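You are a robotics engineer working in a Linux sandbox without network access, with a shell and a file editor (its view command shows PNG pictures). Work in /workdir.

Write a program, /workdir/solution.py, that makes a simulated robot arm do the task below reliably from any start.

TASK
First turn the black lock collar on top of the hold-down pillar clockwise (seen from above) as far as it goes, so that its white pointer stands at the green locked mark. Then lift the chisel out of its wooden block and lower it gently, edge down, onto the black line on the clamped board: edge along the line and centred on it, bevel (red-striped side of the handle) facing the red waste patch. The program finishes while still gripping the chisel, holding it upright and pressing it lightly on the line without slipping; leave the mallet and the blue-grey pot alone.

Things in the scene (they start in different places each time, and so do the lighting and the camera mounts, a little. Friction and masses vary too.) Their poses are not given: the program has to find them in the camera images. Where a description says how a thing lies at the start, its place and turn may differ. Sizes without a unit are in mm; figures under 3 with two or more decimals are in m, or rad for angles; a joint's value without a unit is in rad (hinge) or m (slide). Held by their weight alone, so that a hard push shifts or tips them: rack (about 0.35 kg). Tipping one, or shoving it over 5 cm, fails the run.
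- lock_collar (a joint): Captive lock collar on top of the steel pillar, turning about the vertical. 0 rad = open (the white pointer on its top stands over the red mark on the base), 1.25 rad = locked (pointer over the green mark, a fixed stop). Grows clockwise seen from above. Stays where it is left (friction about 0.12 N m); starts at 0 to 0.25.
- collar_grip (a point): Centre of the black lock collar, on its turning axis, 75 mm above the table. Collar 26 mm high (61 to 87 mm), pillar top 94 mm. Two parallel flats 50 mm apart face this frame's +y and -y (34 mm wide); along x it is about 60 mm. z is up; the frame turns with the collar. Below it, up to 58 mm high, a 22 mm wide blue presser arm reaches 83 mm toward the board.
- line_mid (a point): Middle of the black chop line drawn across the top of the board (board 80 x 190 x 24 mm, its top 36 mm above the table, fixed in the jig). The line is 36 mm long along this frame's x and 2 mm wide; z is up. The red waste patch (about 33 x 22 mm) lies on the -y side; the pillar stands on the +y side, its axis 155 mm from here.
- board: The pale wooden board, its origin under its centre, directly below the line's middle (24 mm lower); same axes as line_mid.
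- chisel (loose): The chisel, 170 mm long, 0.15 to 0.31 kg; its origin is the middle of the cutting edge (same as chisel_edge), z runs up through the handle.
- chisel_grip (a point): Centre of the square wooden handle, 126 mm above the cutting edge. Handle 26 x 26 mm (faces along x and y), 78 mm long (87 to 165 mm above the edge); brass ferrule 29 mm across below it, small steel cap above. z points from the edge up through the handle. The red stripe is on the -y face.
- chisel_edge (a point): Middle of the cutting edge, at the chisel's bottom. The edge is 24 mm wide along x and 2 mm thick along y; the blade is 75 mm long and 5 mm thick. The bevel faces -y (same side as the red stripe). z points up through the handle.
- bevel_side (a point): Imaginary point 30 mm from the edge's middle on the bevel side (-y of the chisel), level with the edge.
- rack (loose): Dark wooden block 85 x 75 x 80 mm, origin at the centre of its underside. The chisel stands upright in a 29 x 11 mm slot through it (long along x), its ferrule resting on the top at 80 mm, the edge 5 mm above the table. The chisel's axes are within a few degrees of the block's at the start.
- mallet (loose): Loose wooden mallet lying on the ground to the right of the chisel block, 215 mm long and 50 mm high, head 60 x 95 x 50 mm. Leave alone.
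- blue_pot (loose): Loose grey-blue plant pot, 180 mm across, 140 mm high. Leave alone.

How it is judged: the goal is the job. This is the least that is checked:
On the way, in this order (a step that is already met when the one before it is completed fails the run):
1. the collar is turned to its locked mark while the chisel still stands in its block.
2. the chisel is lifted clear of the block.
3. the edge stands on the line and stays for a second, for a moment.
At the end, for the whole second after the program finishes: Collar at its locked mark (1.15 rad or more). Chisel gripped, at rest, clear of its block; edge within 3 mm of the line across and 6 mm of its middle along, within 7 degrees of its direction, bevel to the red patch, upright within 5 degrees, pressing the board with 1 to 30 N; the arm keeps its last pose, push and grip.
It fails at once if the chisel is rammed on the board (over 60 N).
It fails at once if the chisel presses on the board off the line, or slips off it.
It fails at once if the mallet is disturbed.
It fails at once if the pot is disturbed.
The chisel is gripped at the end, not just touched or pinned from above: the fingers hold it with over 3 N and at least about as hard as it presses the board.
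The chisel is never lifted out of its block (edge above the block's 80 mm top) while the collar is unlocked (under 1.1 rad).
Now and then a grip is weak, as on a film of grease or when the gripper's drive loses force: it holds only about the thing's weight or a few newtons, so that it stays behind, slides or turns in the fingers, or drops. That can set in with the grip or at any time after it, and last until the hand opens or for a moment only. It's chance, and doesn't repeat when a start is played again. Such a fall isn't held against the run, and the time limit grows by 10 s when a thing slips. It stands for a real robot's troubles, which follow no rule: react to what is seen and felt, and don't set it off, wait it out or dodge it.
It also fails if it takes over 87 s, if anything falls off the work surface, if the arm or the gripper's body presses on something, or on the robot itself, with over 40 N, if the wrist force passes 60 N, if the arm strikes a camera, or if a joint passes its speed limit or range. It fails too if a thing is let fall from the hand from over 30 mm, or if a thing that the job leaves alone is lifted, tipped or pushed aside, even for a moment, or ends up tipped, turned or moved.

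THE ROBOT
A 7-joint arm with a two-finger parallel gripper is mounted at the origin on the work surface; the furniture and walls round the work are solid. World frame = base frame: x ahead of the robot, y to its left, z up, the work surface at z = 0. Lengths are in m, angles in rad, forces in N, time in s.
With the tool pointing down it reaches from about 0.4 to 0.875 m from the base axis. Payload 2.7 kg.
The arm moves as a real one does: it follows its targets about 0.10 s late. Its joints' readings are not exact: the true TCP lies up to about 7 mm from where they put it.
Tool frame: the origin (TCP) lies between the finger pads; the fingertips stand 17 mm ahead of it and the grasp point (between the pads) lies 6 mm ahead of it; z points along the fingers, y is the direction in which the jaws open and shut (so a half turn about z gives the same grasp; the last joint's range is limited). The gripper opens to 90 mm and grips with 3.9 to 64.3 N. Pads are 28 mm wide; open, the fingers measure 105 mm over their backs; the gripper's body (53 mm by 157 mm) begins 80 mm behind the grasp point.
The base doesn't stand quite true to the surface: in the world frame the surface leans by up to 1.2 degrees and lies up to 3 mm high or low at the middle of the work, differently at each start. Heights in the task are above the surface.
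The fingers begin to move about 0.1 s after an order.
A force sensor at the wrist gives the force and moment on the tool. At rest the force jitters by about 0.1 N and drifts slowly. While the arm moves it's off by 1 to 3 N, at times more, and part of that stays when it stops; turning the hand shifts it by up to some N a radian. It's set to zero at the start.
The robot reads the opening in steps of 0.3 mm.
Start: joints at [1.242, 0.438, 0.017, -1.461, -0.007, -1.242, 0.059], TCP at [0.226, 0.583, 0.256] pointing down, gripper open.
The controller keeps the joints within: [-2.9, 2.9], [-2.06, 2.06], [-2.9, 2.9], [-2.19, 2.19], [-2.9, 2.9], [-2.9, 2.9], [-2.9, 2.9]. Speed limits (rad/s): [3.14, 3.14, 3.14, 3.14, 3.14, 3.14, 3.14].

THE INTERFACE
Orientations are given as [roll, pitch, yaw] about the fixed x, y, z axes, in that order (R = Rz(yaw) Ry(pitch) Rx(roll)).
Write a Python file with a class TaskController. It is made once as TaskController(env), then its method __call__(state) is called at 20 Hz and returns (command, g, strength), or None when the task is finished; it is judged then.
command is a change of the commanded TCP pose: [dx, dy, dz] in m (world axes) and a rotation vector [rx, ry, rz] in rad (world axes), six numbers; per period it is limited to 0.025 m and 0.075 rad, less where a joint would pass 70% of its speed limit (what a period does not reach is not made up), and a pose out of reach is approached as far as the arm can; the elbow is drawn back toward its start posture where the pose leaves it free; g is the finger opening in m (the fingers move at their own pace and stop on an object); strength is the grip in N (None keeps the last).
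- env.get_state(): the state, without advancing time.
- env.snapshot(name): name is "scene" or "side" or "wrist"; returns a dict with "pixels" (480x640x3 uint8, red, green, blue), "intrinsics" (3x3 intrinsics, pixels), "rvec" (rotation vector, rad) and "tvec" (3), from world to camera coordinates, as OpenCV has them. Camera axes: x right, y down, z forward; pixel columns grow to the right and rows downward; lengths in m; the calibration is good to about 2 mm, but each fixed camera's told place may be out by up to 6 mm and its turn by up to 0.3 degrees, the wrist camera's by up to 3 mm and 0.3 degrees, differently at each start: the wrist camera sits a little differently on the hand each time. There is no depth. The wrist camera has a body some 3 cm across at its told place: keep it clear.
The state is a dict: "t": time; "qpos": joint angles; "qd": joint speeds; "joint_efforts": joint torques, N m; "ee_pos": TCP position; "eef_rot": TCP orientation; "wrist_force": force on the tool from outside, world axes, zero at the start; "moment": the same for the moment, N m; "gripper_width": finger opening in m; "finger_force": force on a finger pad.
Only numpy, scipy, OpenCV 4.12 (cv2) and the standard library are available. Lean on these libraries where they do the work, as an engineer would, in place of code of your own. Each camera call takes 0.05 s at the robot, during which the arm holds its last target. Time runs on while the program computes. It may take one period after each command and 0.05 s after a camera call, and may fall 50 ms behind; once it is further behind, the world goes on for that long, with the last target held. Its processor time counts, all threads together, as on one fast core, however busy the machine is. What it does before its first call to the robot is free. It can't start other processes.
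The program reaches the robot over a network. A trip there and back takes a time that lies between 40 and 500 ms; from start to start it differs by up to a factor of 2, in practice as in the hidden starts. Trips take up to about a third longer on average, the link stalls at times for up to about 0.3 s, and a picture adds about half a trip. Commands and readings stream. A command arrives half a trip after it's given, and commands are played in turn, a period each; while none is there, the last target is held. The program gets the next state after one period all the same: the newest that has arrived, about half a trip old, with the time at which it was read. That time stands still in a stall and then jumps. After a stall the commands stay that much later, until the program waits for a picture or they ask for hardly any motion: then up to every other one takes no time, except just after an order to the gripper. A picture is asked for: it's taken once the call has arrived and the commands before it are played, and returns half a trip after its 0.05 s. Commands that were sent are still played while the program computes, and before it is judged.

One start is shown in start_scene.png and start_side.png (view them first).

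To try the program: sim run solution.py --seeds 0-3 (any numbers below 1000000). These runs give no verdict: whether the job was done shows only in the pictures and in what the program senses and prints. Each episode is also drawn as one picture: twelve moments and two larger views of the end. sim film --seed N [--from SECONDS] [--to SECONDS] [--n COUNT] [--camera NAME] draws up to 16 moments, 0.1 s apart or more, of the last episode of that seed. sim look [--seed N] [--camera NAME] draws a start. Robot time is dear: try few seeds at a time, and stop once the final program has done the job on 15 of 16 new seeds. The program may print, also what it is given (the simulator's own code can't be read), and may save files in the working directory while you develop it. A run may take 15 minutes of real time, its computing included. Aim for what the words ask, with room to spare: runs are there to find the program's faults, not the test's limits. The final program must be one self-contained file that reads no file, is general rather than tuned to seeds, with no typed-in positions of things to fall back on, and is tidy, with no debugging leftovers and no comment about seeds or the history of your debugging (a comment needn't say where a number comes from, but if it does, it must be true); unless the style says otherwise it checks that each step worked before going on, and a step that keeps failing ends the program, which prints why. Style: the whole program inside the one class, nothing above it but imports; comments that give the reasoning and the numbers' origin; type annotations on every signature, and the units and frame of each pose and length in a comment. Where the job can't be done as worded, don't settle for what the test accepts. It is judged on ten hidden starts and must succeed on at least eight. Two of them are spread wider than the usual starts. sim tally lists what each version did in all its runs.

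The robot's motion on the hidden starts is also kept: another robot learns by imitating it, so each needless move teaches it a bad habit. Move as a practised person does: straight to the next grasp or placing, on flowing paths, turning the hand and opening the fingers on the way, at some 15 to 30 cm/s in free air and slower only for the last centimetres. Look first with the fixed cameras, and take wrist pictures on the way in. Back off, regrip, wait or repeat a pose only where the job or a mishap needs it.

View /workdir/start_scene.png

View /workdir/start_side.png

```bash
cd /workdir; ls -la; sim --help; sim run --help; sim look --help; sim film --help; nproc; python3 -V
```

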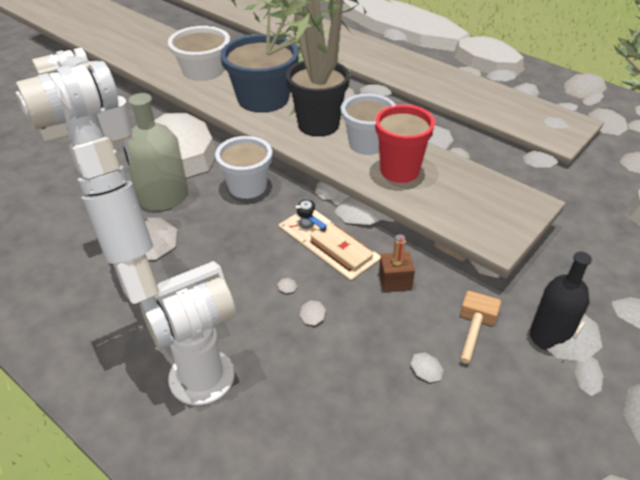

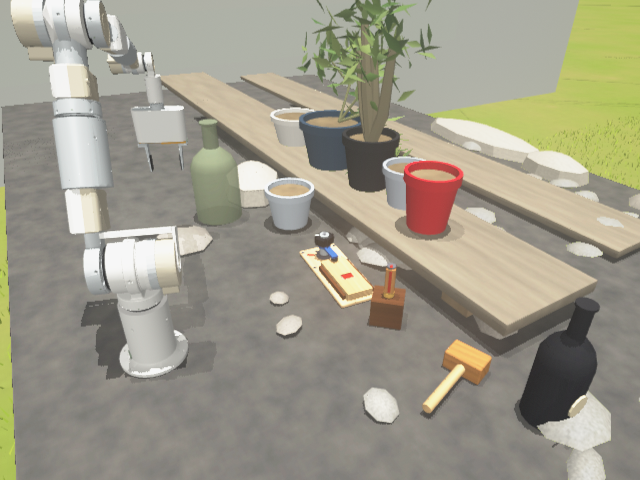

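```text
total 748
drwxr-xr-x  3 agent agent   4096 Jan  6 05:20 .
drwxr-xr-x 23 root  root    4096 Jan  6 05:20 ..
drwxr-xr-x  2 agent agent   4096 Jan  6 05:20 pics
-rw-r--r--  1 agent agent 368810 Jan  1  1970 start_scene.png
-rw-r--r--  1 agent agent 378706 Jan  1  1970 start_side.png
usage: sim [-h] {run,look,film,tally} ...

positional arguments:
  {run,look,film,tally}

options:
  -h, --help            show this help message and exit
usage: sim run [-h] [--seeds SEEDS] [--film] program

positional arguments:
  program

options:
  -h, --help     show this help message and exit
  --seeds SEEDS
  --film
usage: sim look [-h] [--seed SEED] [--camera CAMERA]

options:
  -h, --help       show this help message and exit
  --seed SEED
  --camera CAMERA
usage: sim film [-h] [--seed SEED] [--from START] [--to STOP] [--n N]
                [--camera CAMERA]

options:
  -h, --help       show this help message and exit
  --seed SEED
  --from START
  --to STOP
  --n N
  --camera CAMERA
4
Python 3.13.15
```

```bash
cd /workdir; for s in 1 2 3; do sim look --seed $s; done; sim look --seed 1 --camera wrist; ls pics; sim tally
```

```text
picture: /workdir/pics/look_1.png
picture: /workdir/pics/look_2.png
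picture: /workdir/pics/look_3.png
picture: /workdir/pics/look_4.png
look_1.png
look_2.png
look_3.png
look_4.png
no runs yet
```

View /workdir/pics/look_1.png

View /workdir/pics/look_2.png

View /workdir/pics/look_3.png

View /workdir/pics/look_4.png

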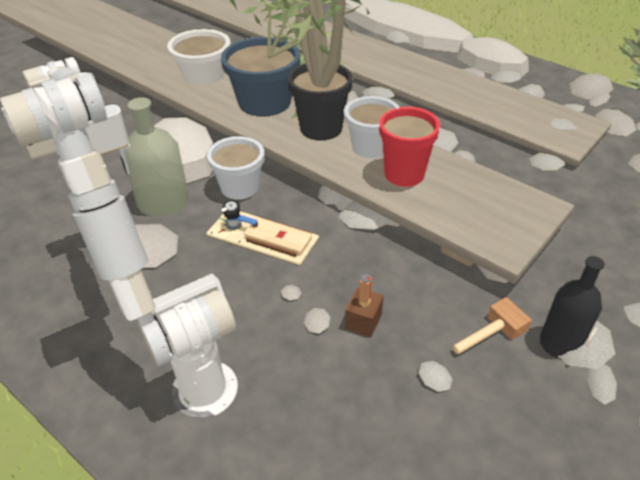

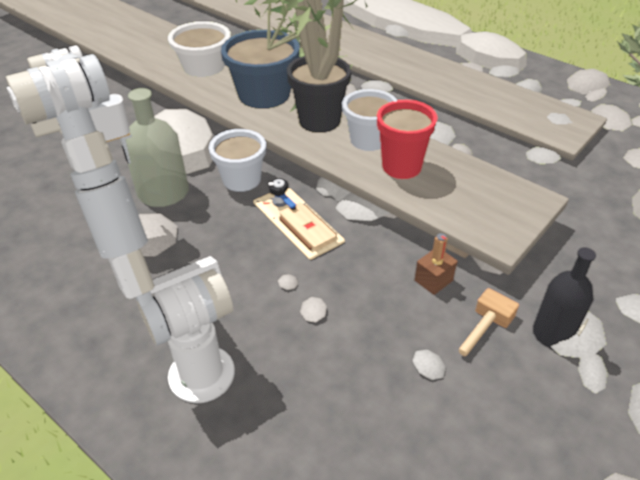

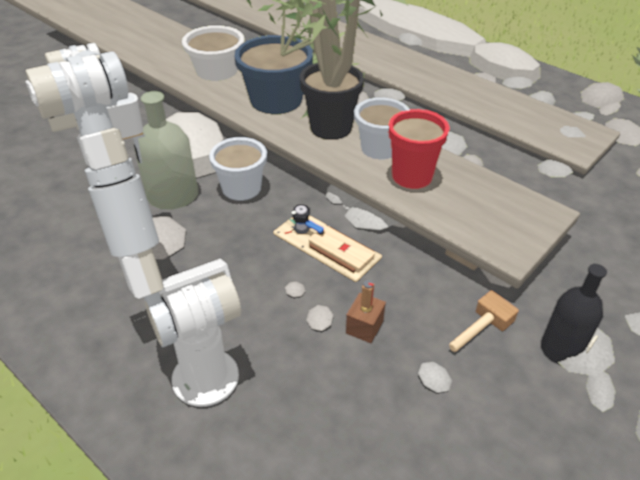

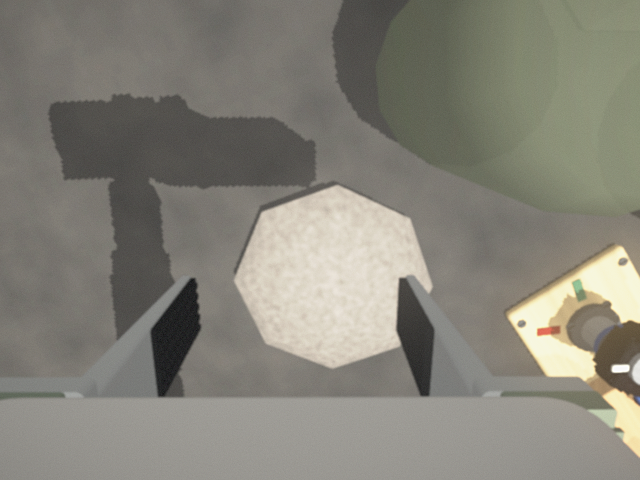

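```bash
cd /workdir; mkdir -p dev data; cat > dev/probe0.py <<'E'
import numpy as np, pickle, glob
class TaskController:
    def __init__(s, env): s.env=env
    def __call__(s, st):
        d={'state':st}
        for n in ('scene','side','wrist'):
            d[n]=s.env.snapshot(n); d[n+'_t']=s.env.get_state()['t']
        k=len(glob.glob('/workdir/data/start_*.pkl'))
        pickle.dump(d,open('/workdir/data/start_%d.pkl'%k,'wb'))
        print(k,st)
        for n in ('scene','side','wrist'): print(n,d[n+'_t'],{a:b for a,b in d[n].items() if a!='pixels'})
        return None
E
sim run dev/probe0.py --seeds 0-1; ls data pics
```

```text
seed 0: ran (1.78 s)
  peaks (forces smoothed over 0.04 s; joint_speed as a share of its limit): {'wrist_N': 0.02, 'joint_speed': 0.0}
  printed:
    1 {'t': 0.0, 'qpos': array([ 1.24209838,  0.43927317,  0.01657358, -1.46224356, -0.00727183,
           -1.24179827,  0.05850893]), 'qd': array([-0.00134167, -0.00053874, -0.00134273,  0.00061484,  0.00079668,
            0.00065387,  0.00013424]), 'joint_efforts': array([ -0.11983581, -37.44001522,  -1.11545914,  15.23674027,
            -0.55313574,  -0.04690689,   0.04363546]), 'ee_pos': array([0.2257202 , 0.58241093, 0.25461844]), 'eef_rot': array([-3.14151979e+00,  1.66807500e-03,  1.20095097e+00]), 'wrist_force': array([0., 0., 0.]), 'moment': array([-0.00206708, -0.00133706, -0.00310921]), 'finger_force': 0.0, 'gripper_width': 0.08965000000000001}
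    scene 0.125 {'intrinsics': array([[612.5168026 ,   0.        , 331.92152434],
           [  0.        , 612.5168026 , 240.6236555 ],
           [  0.        ,   0.        ,   1.        ]]), 'rvec': array([ 2.12793883, -1.04601754,  0.40304301]), 'tvec': array([-0.30119647,  0.3430466 ,  1.51205758])}
    side 0.2667 {'intrinsics': array([[461.40172171,   0.        , 330.36913056],
           [  0.        , 461.40172171, 252.14586218],
           [  0.        ,   0.        ,   1.        ]]), 'rvec': array([ 2.04706364, -0.61610808,  0.30783251]), 'tvec': array([-0.4149712 ,  0.23802942,  1.14581807])}
    wrist 0.45 {'intrinsics': array([[428.2345957 ,   0.        , 316.07726709],
           [  0.        , 428.2345957 , 235.19884765],
           [  0.        ,   0.        ,   1.        ]]), 'rvec': array([-2.81968349,  0.52681471,  0.07279465]), 'tvec': array([-0.00635777,  0.56353431,  0.59410976])}
seed 1: ran (1.94 s)
  peaks (forces smoothed over 0.04 s; joint_speed as a share of its limit): {'wrist_N': 0.02, 'joint_speed': 0.0}
  printed:
    0 {'t': 0.0, 'qpos': array([ 1.24212268,  0.43929676,  0.01657209, -1.46225058, -0.00726369,
           -1.24179359,  0.05849782]), 'qd': array([-0.00121283,  0.00010317,  0.00119527,  0.00062553,  0.00082827,
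            0.00227012,  0.00026298]), 'joint_efforts': array([-5.25822134e-01, -2.86235666e+01, -1.20515917e+00,  1.53974217e+01,
           -5.39178419e-01,  8.17074950e-03,  4.28040317e-02]), 'ee_pos': array([0.22570388, 0.58241493, 0.25460056]), 'eef_rot': array([-3.14151381e+00,  1.69441260e-03,  1.20098244e+00]), 'wrist_force': array([0., 0., 0.]), 'moment': array([ 0.0030682 , -0.00701991,  0.00207691]), 'finger_force': 0.0, 'gripper_width': 0.08965000000000001}
    scene 0.15 {'intrinsics': array([[612.5168026 ,   0.        , 331.92152434],
           [  0.        , 612.5168026 , 240.6236555 ],
           [  0.        ,   0.        ,   1.        ]]), 'rvec': array([ 2.15453537, -1.02732073,  0.4136833 ]), 'tvec': array([-0.31220802,  0.36871536,  1.49647573])}
    side 0.375 {'intrinsics': array([[461.40172171,   0.        , 330.36913056],
           [  0.        , 461.40172171, 252.14586218],
           [  0.        ,   0.        ,   1.        ]]), 'rvec': array([ 2.10186294, -0.61466427,  0.29227565]), 'tvec': array([-0.42561598,  0.22342628,  1.1598392 ])}
    wrist 0.5917 {'intrinsics': array([[428.2345957 ,   0.        , 316.07726709],
           [  0.        , 428.2345957 , 235.19884765],
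           [  0.        ,   0.        ,   1.        ]]), 'rvec': array([-2.8196604 ,  0.52677658,  0.07280801]), 'tvec': array([-0.00635354,  0.56352132,  0.59411305])}
2 run
data:
start_0.pkl
start_1.pkl

pics:
look_1.png
look_2.png
look_3.png
look_4.png
```

```bash
cd /workdir; cat > dev/a.py <<'E'
import pickle,numpy as np,cv2
from scipy.spatial.transform import Rotation as R
np.set_printoptions(precision=4,suppress=True)
for k in (0,1):
    d=pickle.load(open(f'data/start_{k}.pkl','rb'))
    st=d['state'];Rt=R.from_euler('xyz',st['eef_rot']).as_matrix()
    print(Rt)
    for n in ('scene','side','wrist'):
        c=d[n];Rc=R.from_rotvec(c['rvec']).as_matrix();C=-Rc.T@c['tvec'];print(n,C)
    print('cam in tool',Rt.T@(C-st['ee_pos']),'\n',Rt.T@Rc.T)
    def bp(c,u,v,z):
        Rc=R.from_rotvec(c['rvec']).as_matrix();C=-Rc.T@c['tvec'];r=Rc.T@np.linalg.solve(c['intrinsics'],[u,v,1]);return C+r*(z-C[2])/r[2]
    if k==0:
        for nm,u,v,z in [('collar',232,208,.09),('patch',281,235,.036),('chisel',366,279,.175),('pot',236,155,.14),('bottle',160,195,0),('bottletop',140,103,.35),('mallet',510,315,.05),('bench',510,270,.1),('bench',300,170,.1),('red',410,125,.3)]: print(nm,bp(d['scene'],u,v,z))
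    im=np.vstack([cv2.resize(d['scene']['pixels'][180:350,190:450],None,fx=4,fy=4,interpolation=cv2.INTER_CUBIC),cv2.resize(d['side']['pixels'][210:380,200:460],None,fx=4,fy=4,interpolation=cv2.INTER_CUBIC)])
    cv2.imwrite(f'data/z{k}.png',im[...,::-1])
E
python3 dev/a.py
```

View /workdir/data/z0.png

```text
[[ 0.3614  0.9324 -0.0007]
 [ 0.9324 -0.3614 -0.0016]
 [-0.0017 -0.0001 -1.    ]]
scene [-0.4162 -0.767   1.3082]
side [-0.0603 -0.9373  0.8331]
wrist [0.2601 0.6547 0.4174]
cam in tool [ 0.0796  0.0059 -0.163 ] 
 [[ 0.0005 -0.9624 -0.2717]
 [ 1.      0.0003  0.0006]
 [-0.0005 -0.2717  0.9624]]
collar [0.4521 0.3539 0.09  ]
patch [0.4968 0.1999 0.036 ]
chisel [ 0.413  -0.1774  0.175 ]
pot [0.6025 0.4821 0.14  ]
bottle [0.4128 0.6712 0.    ]
bottletop [0.4226 0.6595 0.35  ]
mallet [ 0.6377 -0.4794  0.05  ]
bench [ 0.7333 -0.4188  0.1   ]
bench [0.7084 0.3068 0.1   ]
red [0.8781 0.0184 0.3   ]
[[ 0.3615  0.9324 -0.0007]
 [ 0.9324 -0.3615 -0.0015]
 [-0.0017 -0.0001 -1.    ]]
scene [-0.4535 -0.8012  1.2834]
side [-0.0913 -0.9521  0.7918]
wrist [0.2601 0.6547 0.4175]
cam in tool [ 0.0796  0.0059 -0.163 ] 
 [[ 0.0005 -0.9624 -0.2717]
 [ 1.      0.0003  0.0006]
 [-0.0005 -0.2717  0.9624]]
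```

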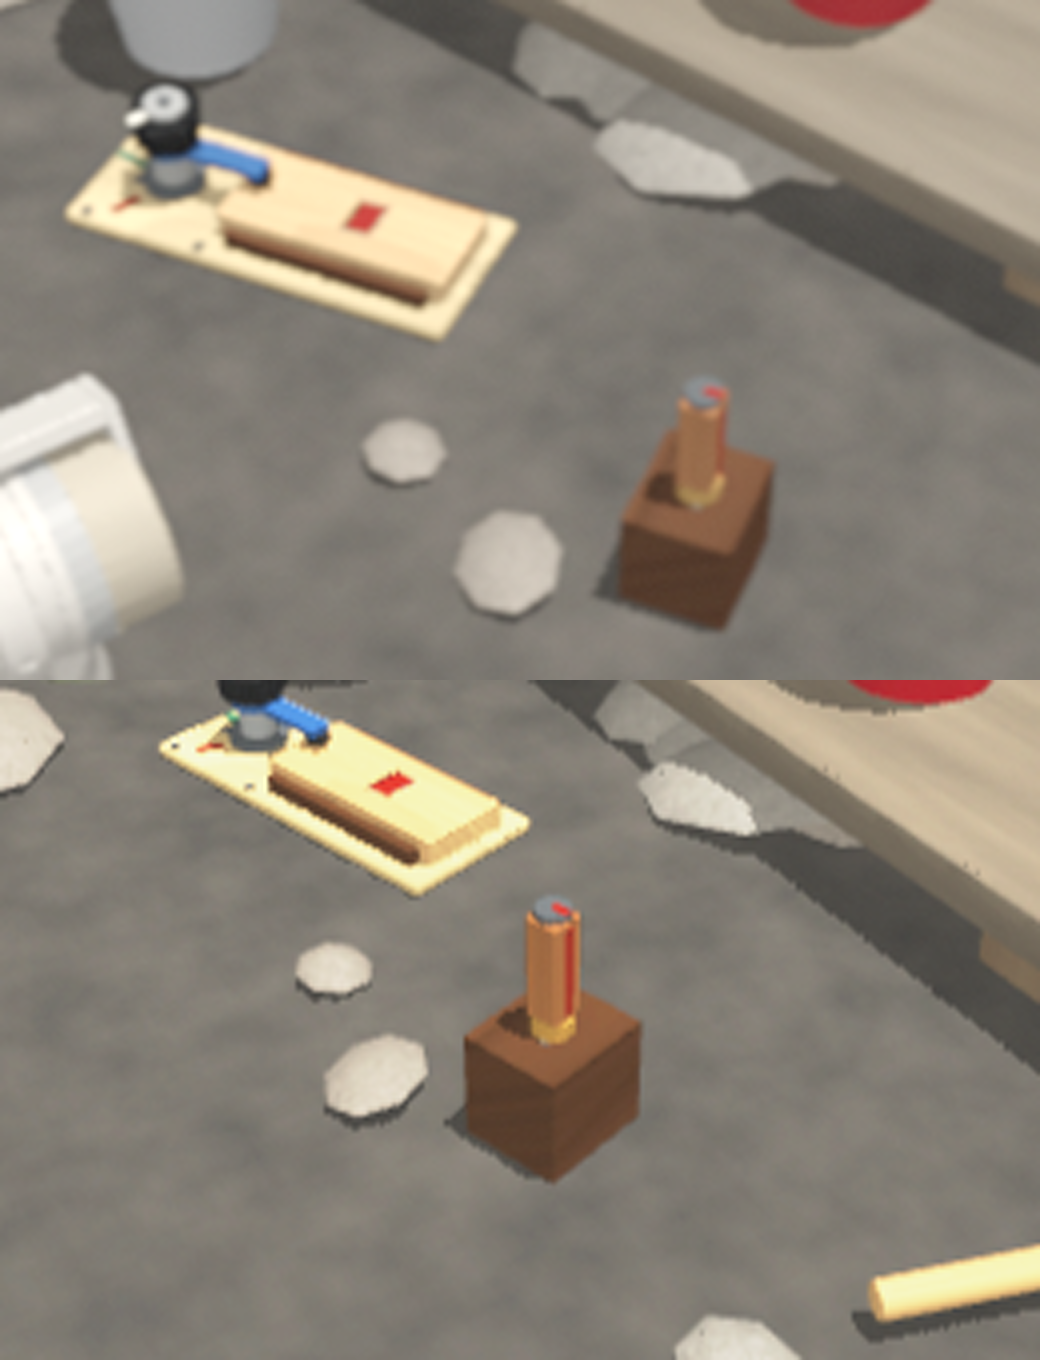

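```bash
cd /workdir; cat > dev/probe0.py <<'E'
import numpy as np, pickle, glob, os, time
class TaskController:
    def __init__(s, env): s.env=env
    def __call__(s, st):
        d={'state':st}
        for n in ('scene','side','wrist'):
            d[n]=s.env.snapshot(n); d[n+'_t']=s.env.get_state()['t']
        k='%08d'%int(abs(d['scene']['tvec'][0])*1e8)
        pickle.dump(d,open('/workdir/data/start_%s.pkl'%k,'wb'))
        print(k,[d[n+'_t'] for n in ('scene','side','wrist')])
        return None
E
sim run dev/probe0.py --seeds 2-11 | grep -v peaks
cat > dev/b.py <<'E'
import pickle,numpy as np,cv2,glob
ims=[];ws=[]
for f in sorted(glob.glob('data/start_*.pkl')):
    d=pickle.load(open(f,'rb'))
    ims.append(cv2.resize(d['side']['pixels'][170:370,220:480],None,fx=1.8,fy=1.8,interpolation=cv2.INTER_CUBIC))
    ws.append(d['wrist']['pixels'][240:420,120:520])
cv2.imwrite('data/m.png',np.vstack([np.hstack(ims[i:i+3]) for i in range(0,12,3)])[...,::-1])
cv2.imwrite('data/w.png',np.vstack([np.hstack(ws[i:i+3]) for i in range(0,12,3)])[...,::-1])
E
python3 dev/b.py
```

View /workdir/data/m.png

View /workdir/data/w.png

```text
seed 2: ran (1.91 s)
  printed:
    31561989 [0.2333, 0.4, 0.575]
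seed 3: ran (1.77 s)
  printed:
    31227879 [0.125, 0.2833, 0.4333]
seed 4: ran (1.79 s)
  printed:
    31460107 [0.1167, 0.2833, 0.4583]
seed 5: ran (1.99 s)
  printed:
    30411215 [0.1167, 0.475, 0.6583]
seed 6: ran (1.97 s)
  printed:
    30224610 [0.1583, 0.4083, 0.625]
seed 7: ran (1.86 s)
  printed:
    31393587 [0.1417, 0.325, 0.5083]
seed 8: ran (1.76 s)
  printed:
    32587382 [0.125, 0.2917, 0.425]
seed 9: ran (1.74 s)
  printed:
    30292754 [0.125, 0.2667, 0.4083]
seed 10: ran (1.82 s)
  printed:
    32100102 [0.1417, 0.3, 0.4833]
seed 11: ran (1.85 s)
  printed:
    29787542 [0.1333, 0.325, 0.5083]
10 run
```

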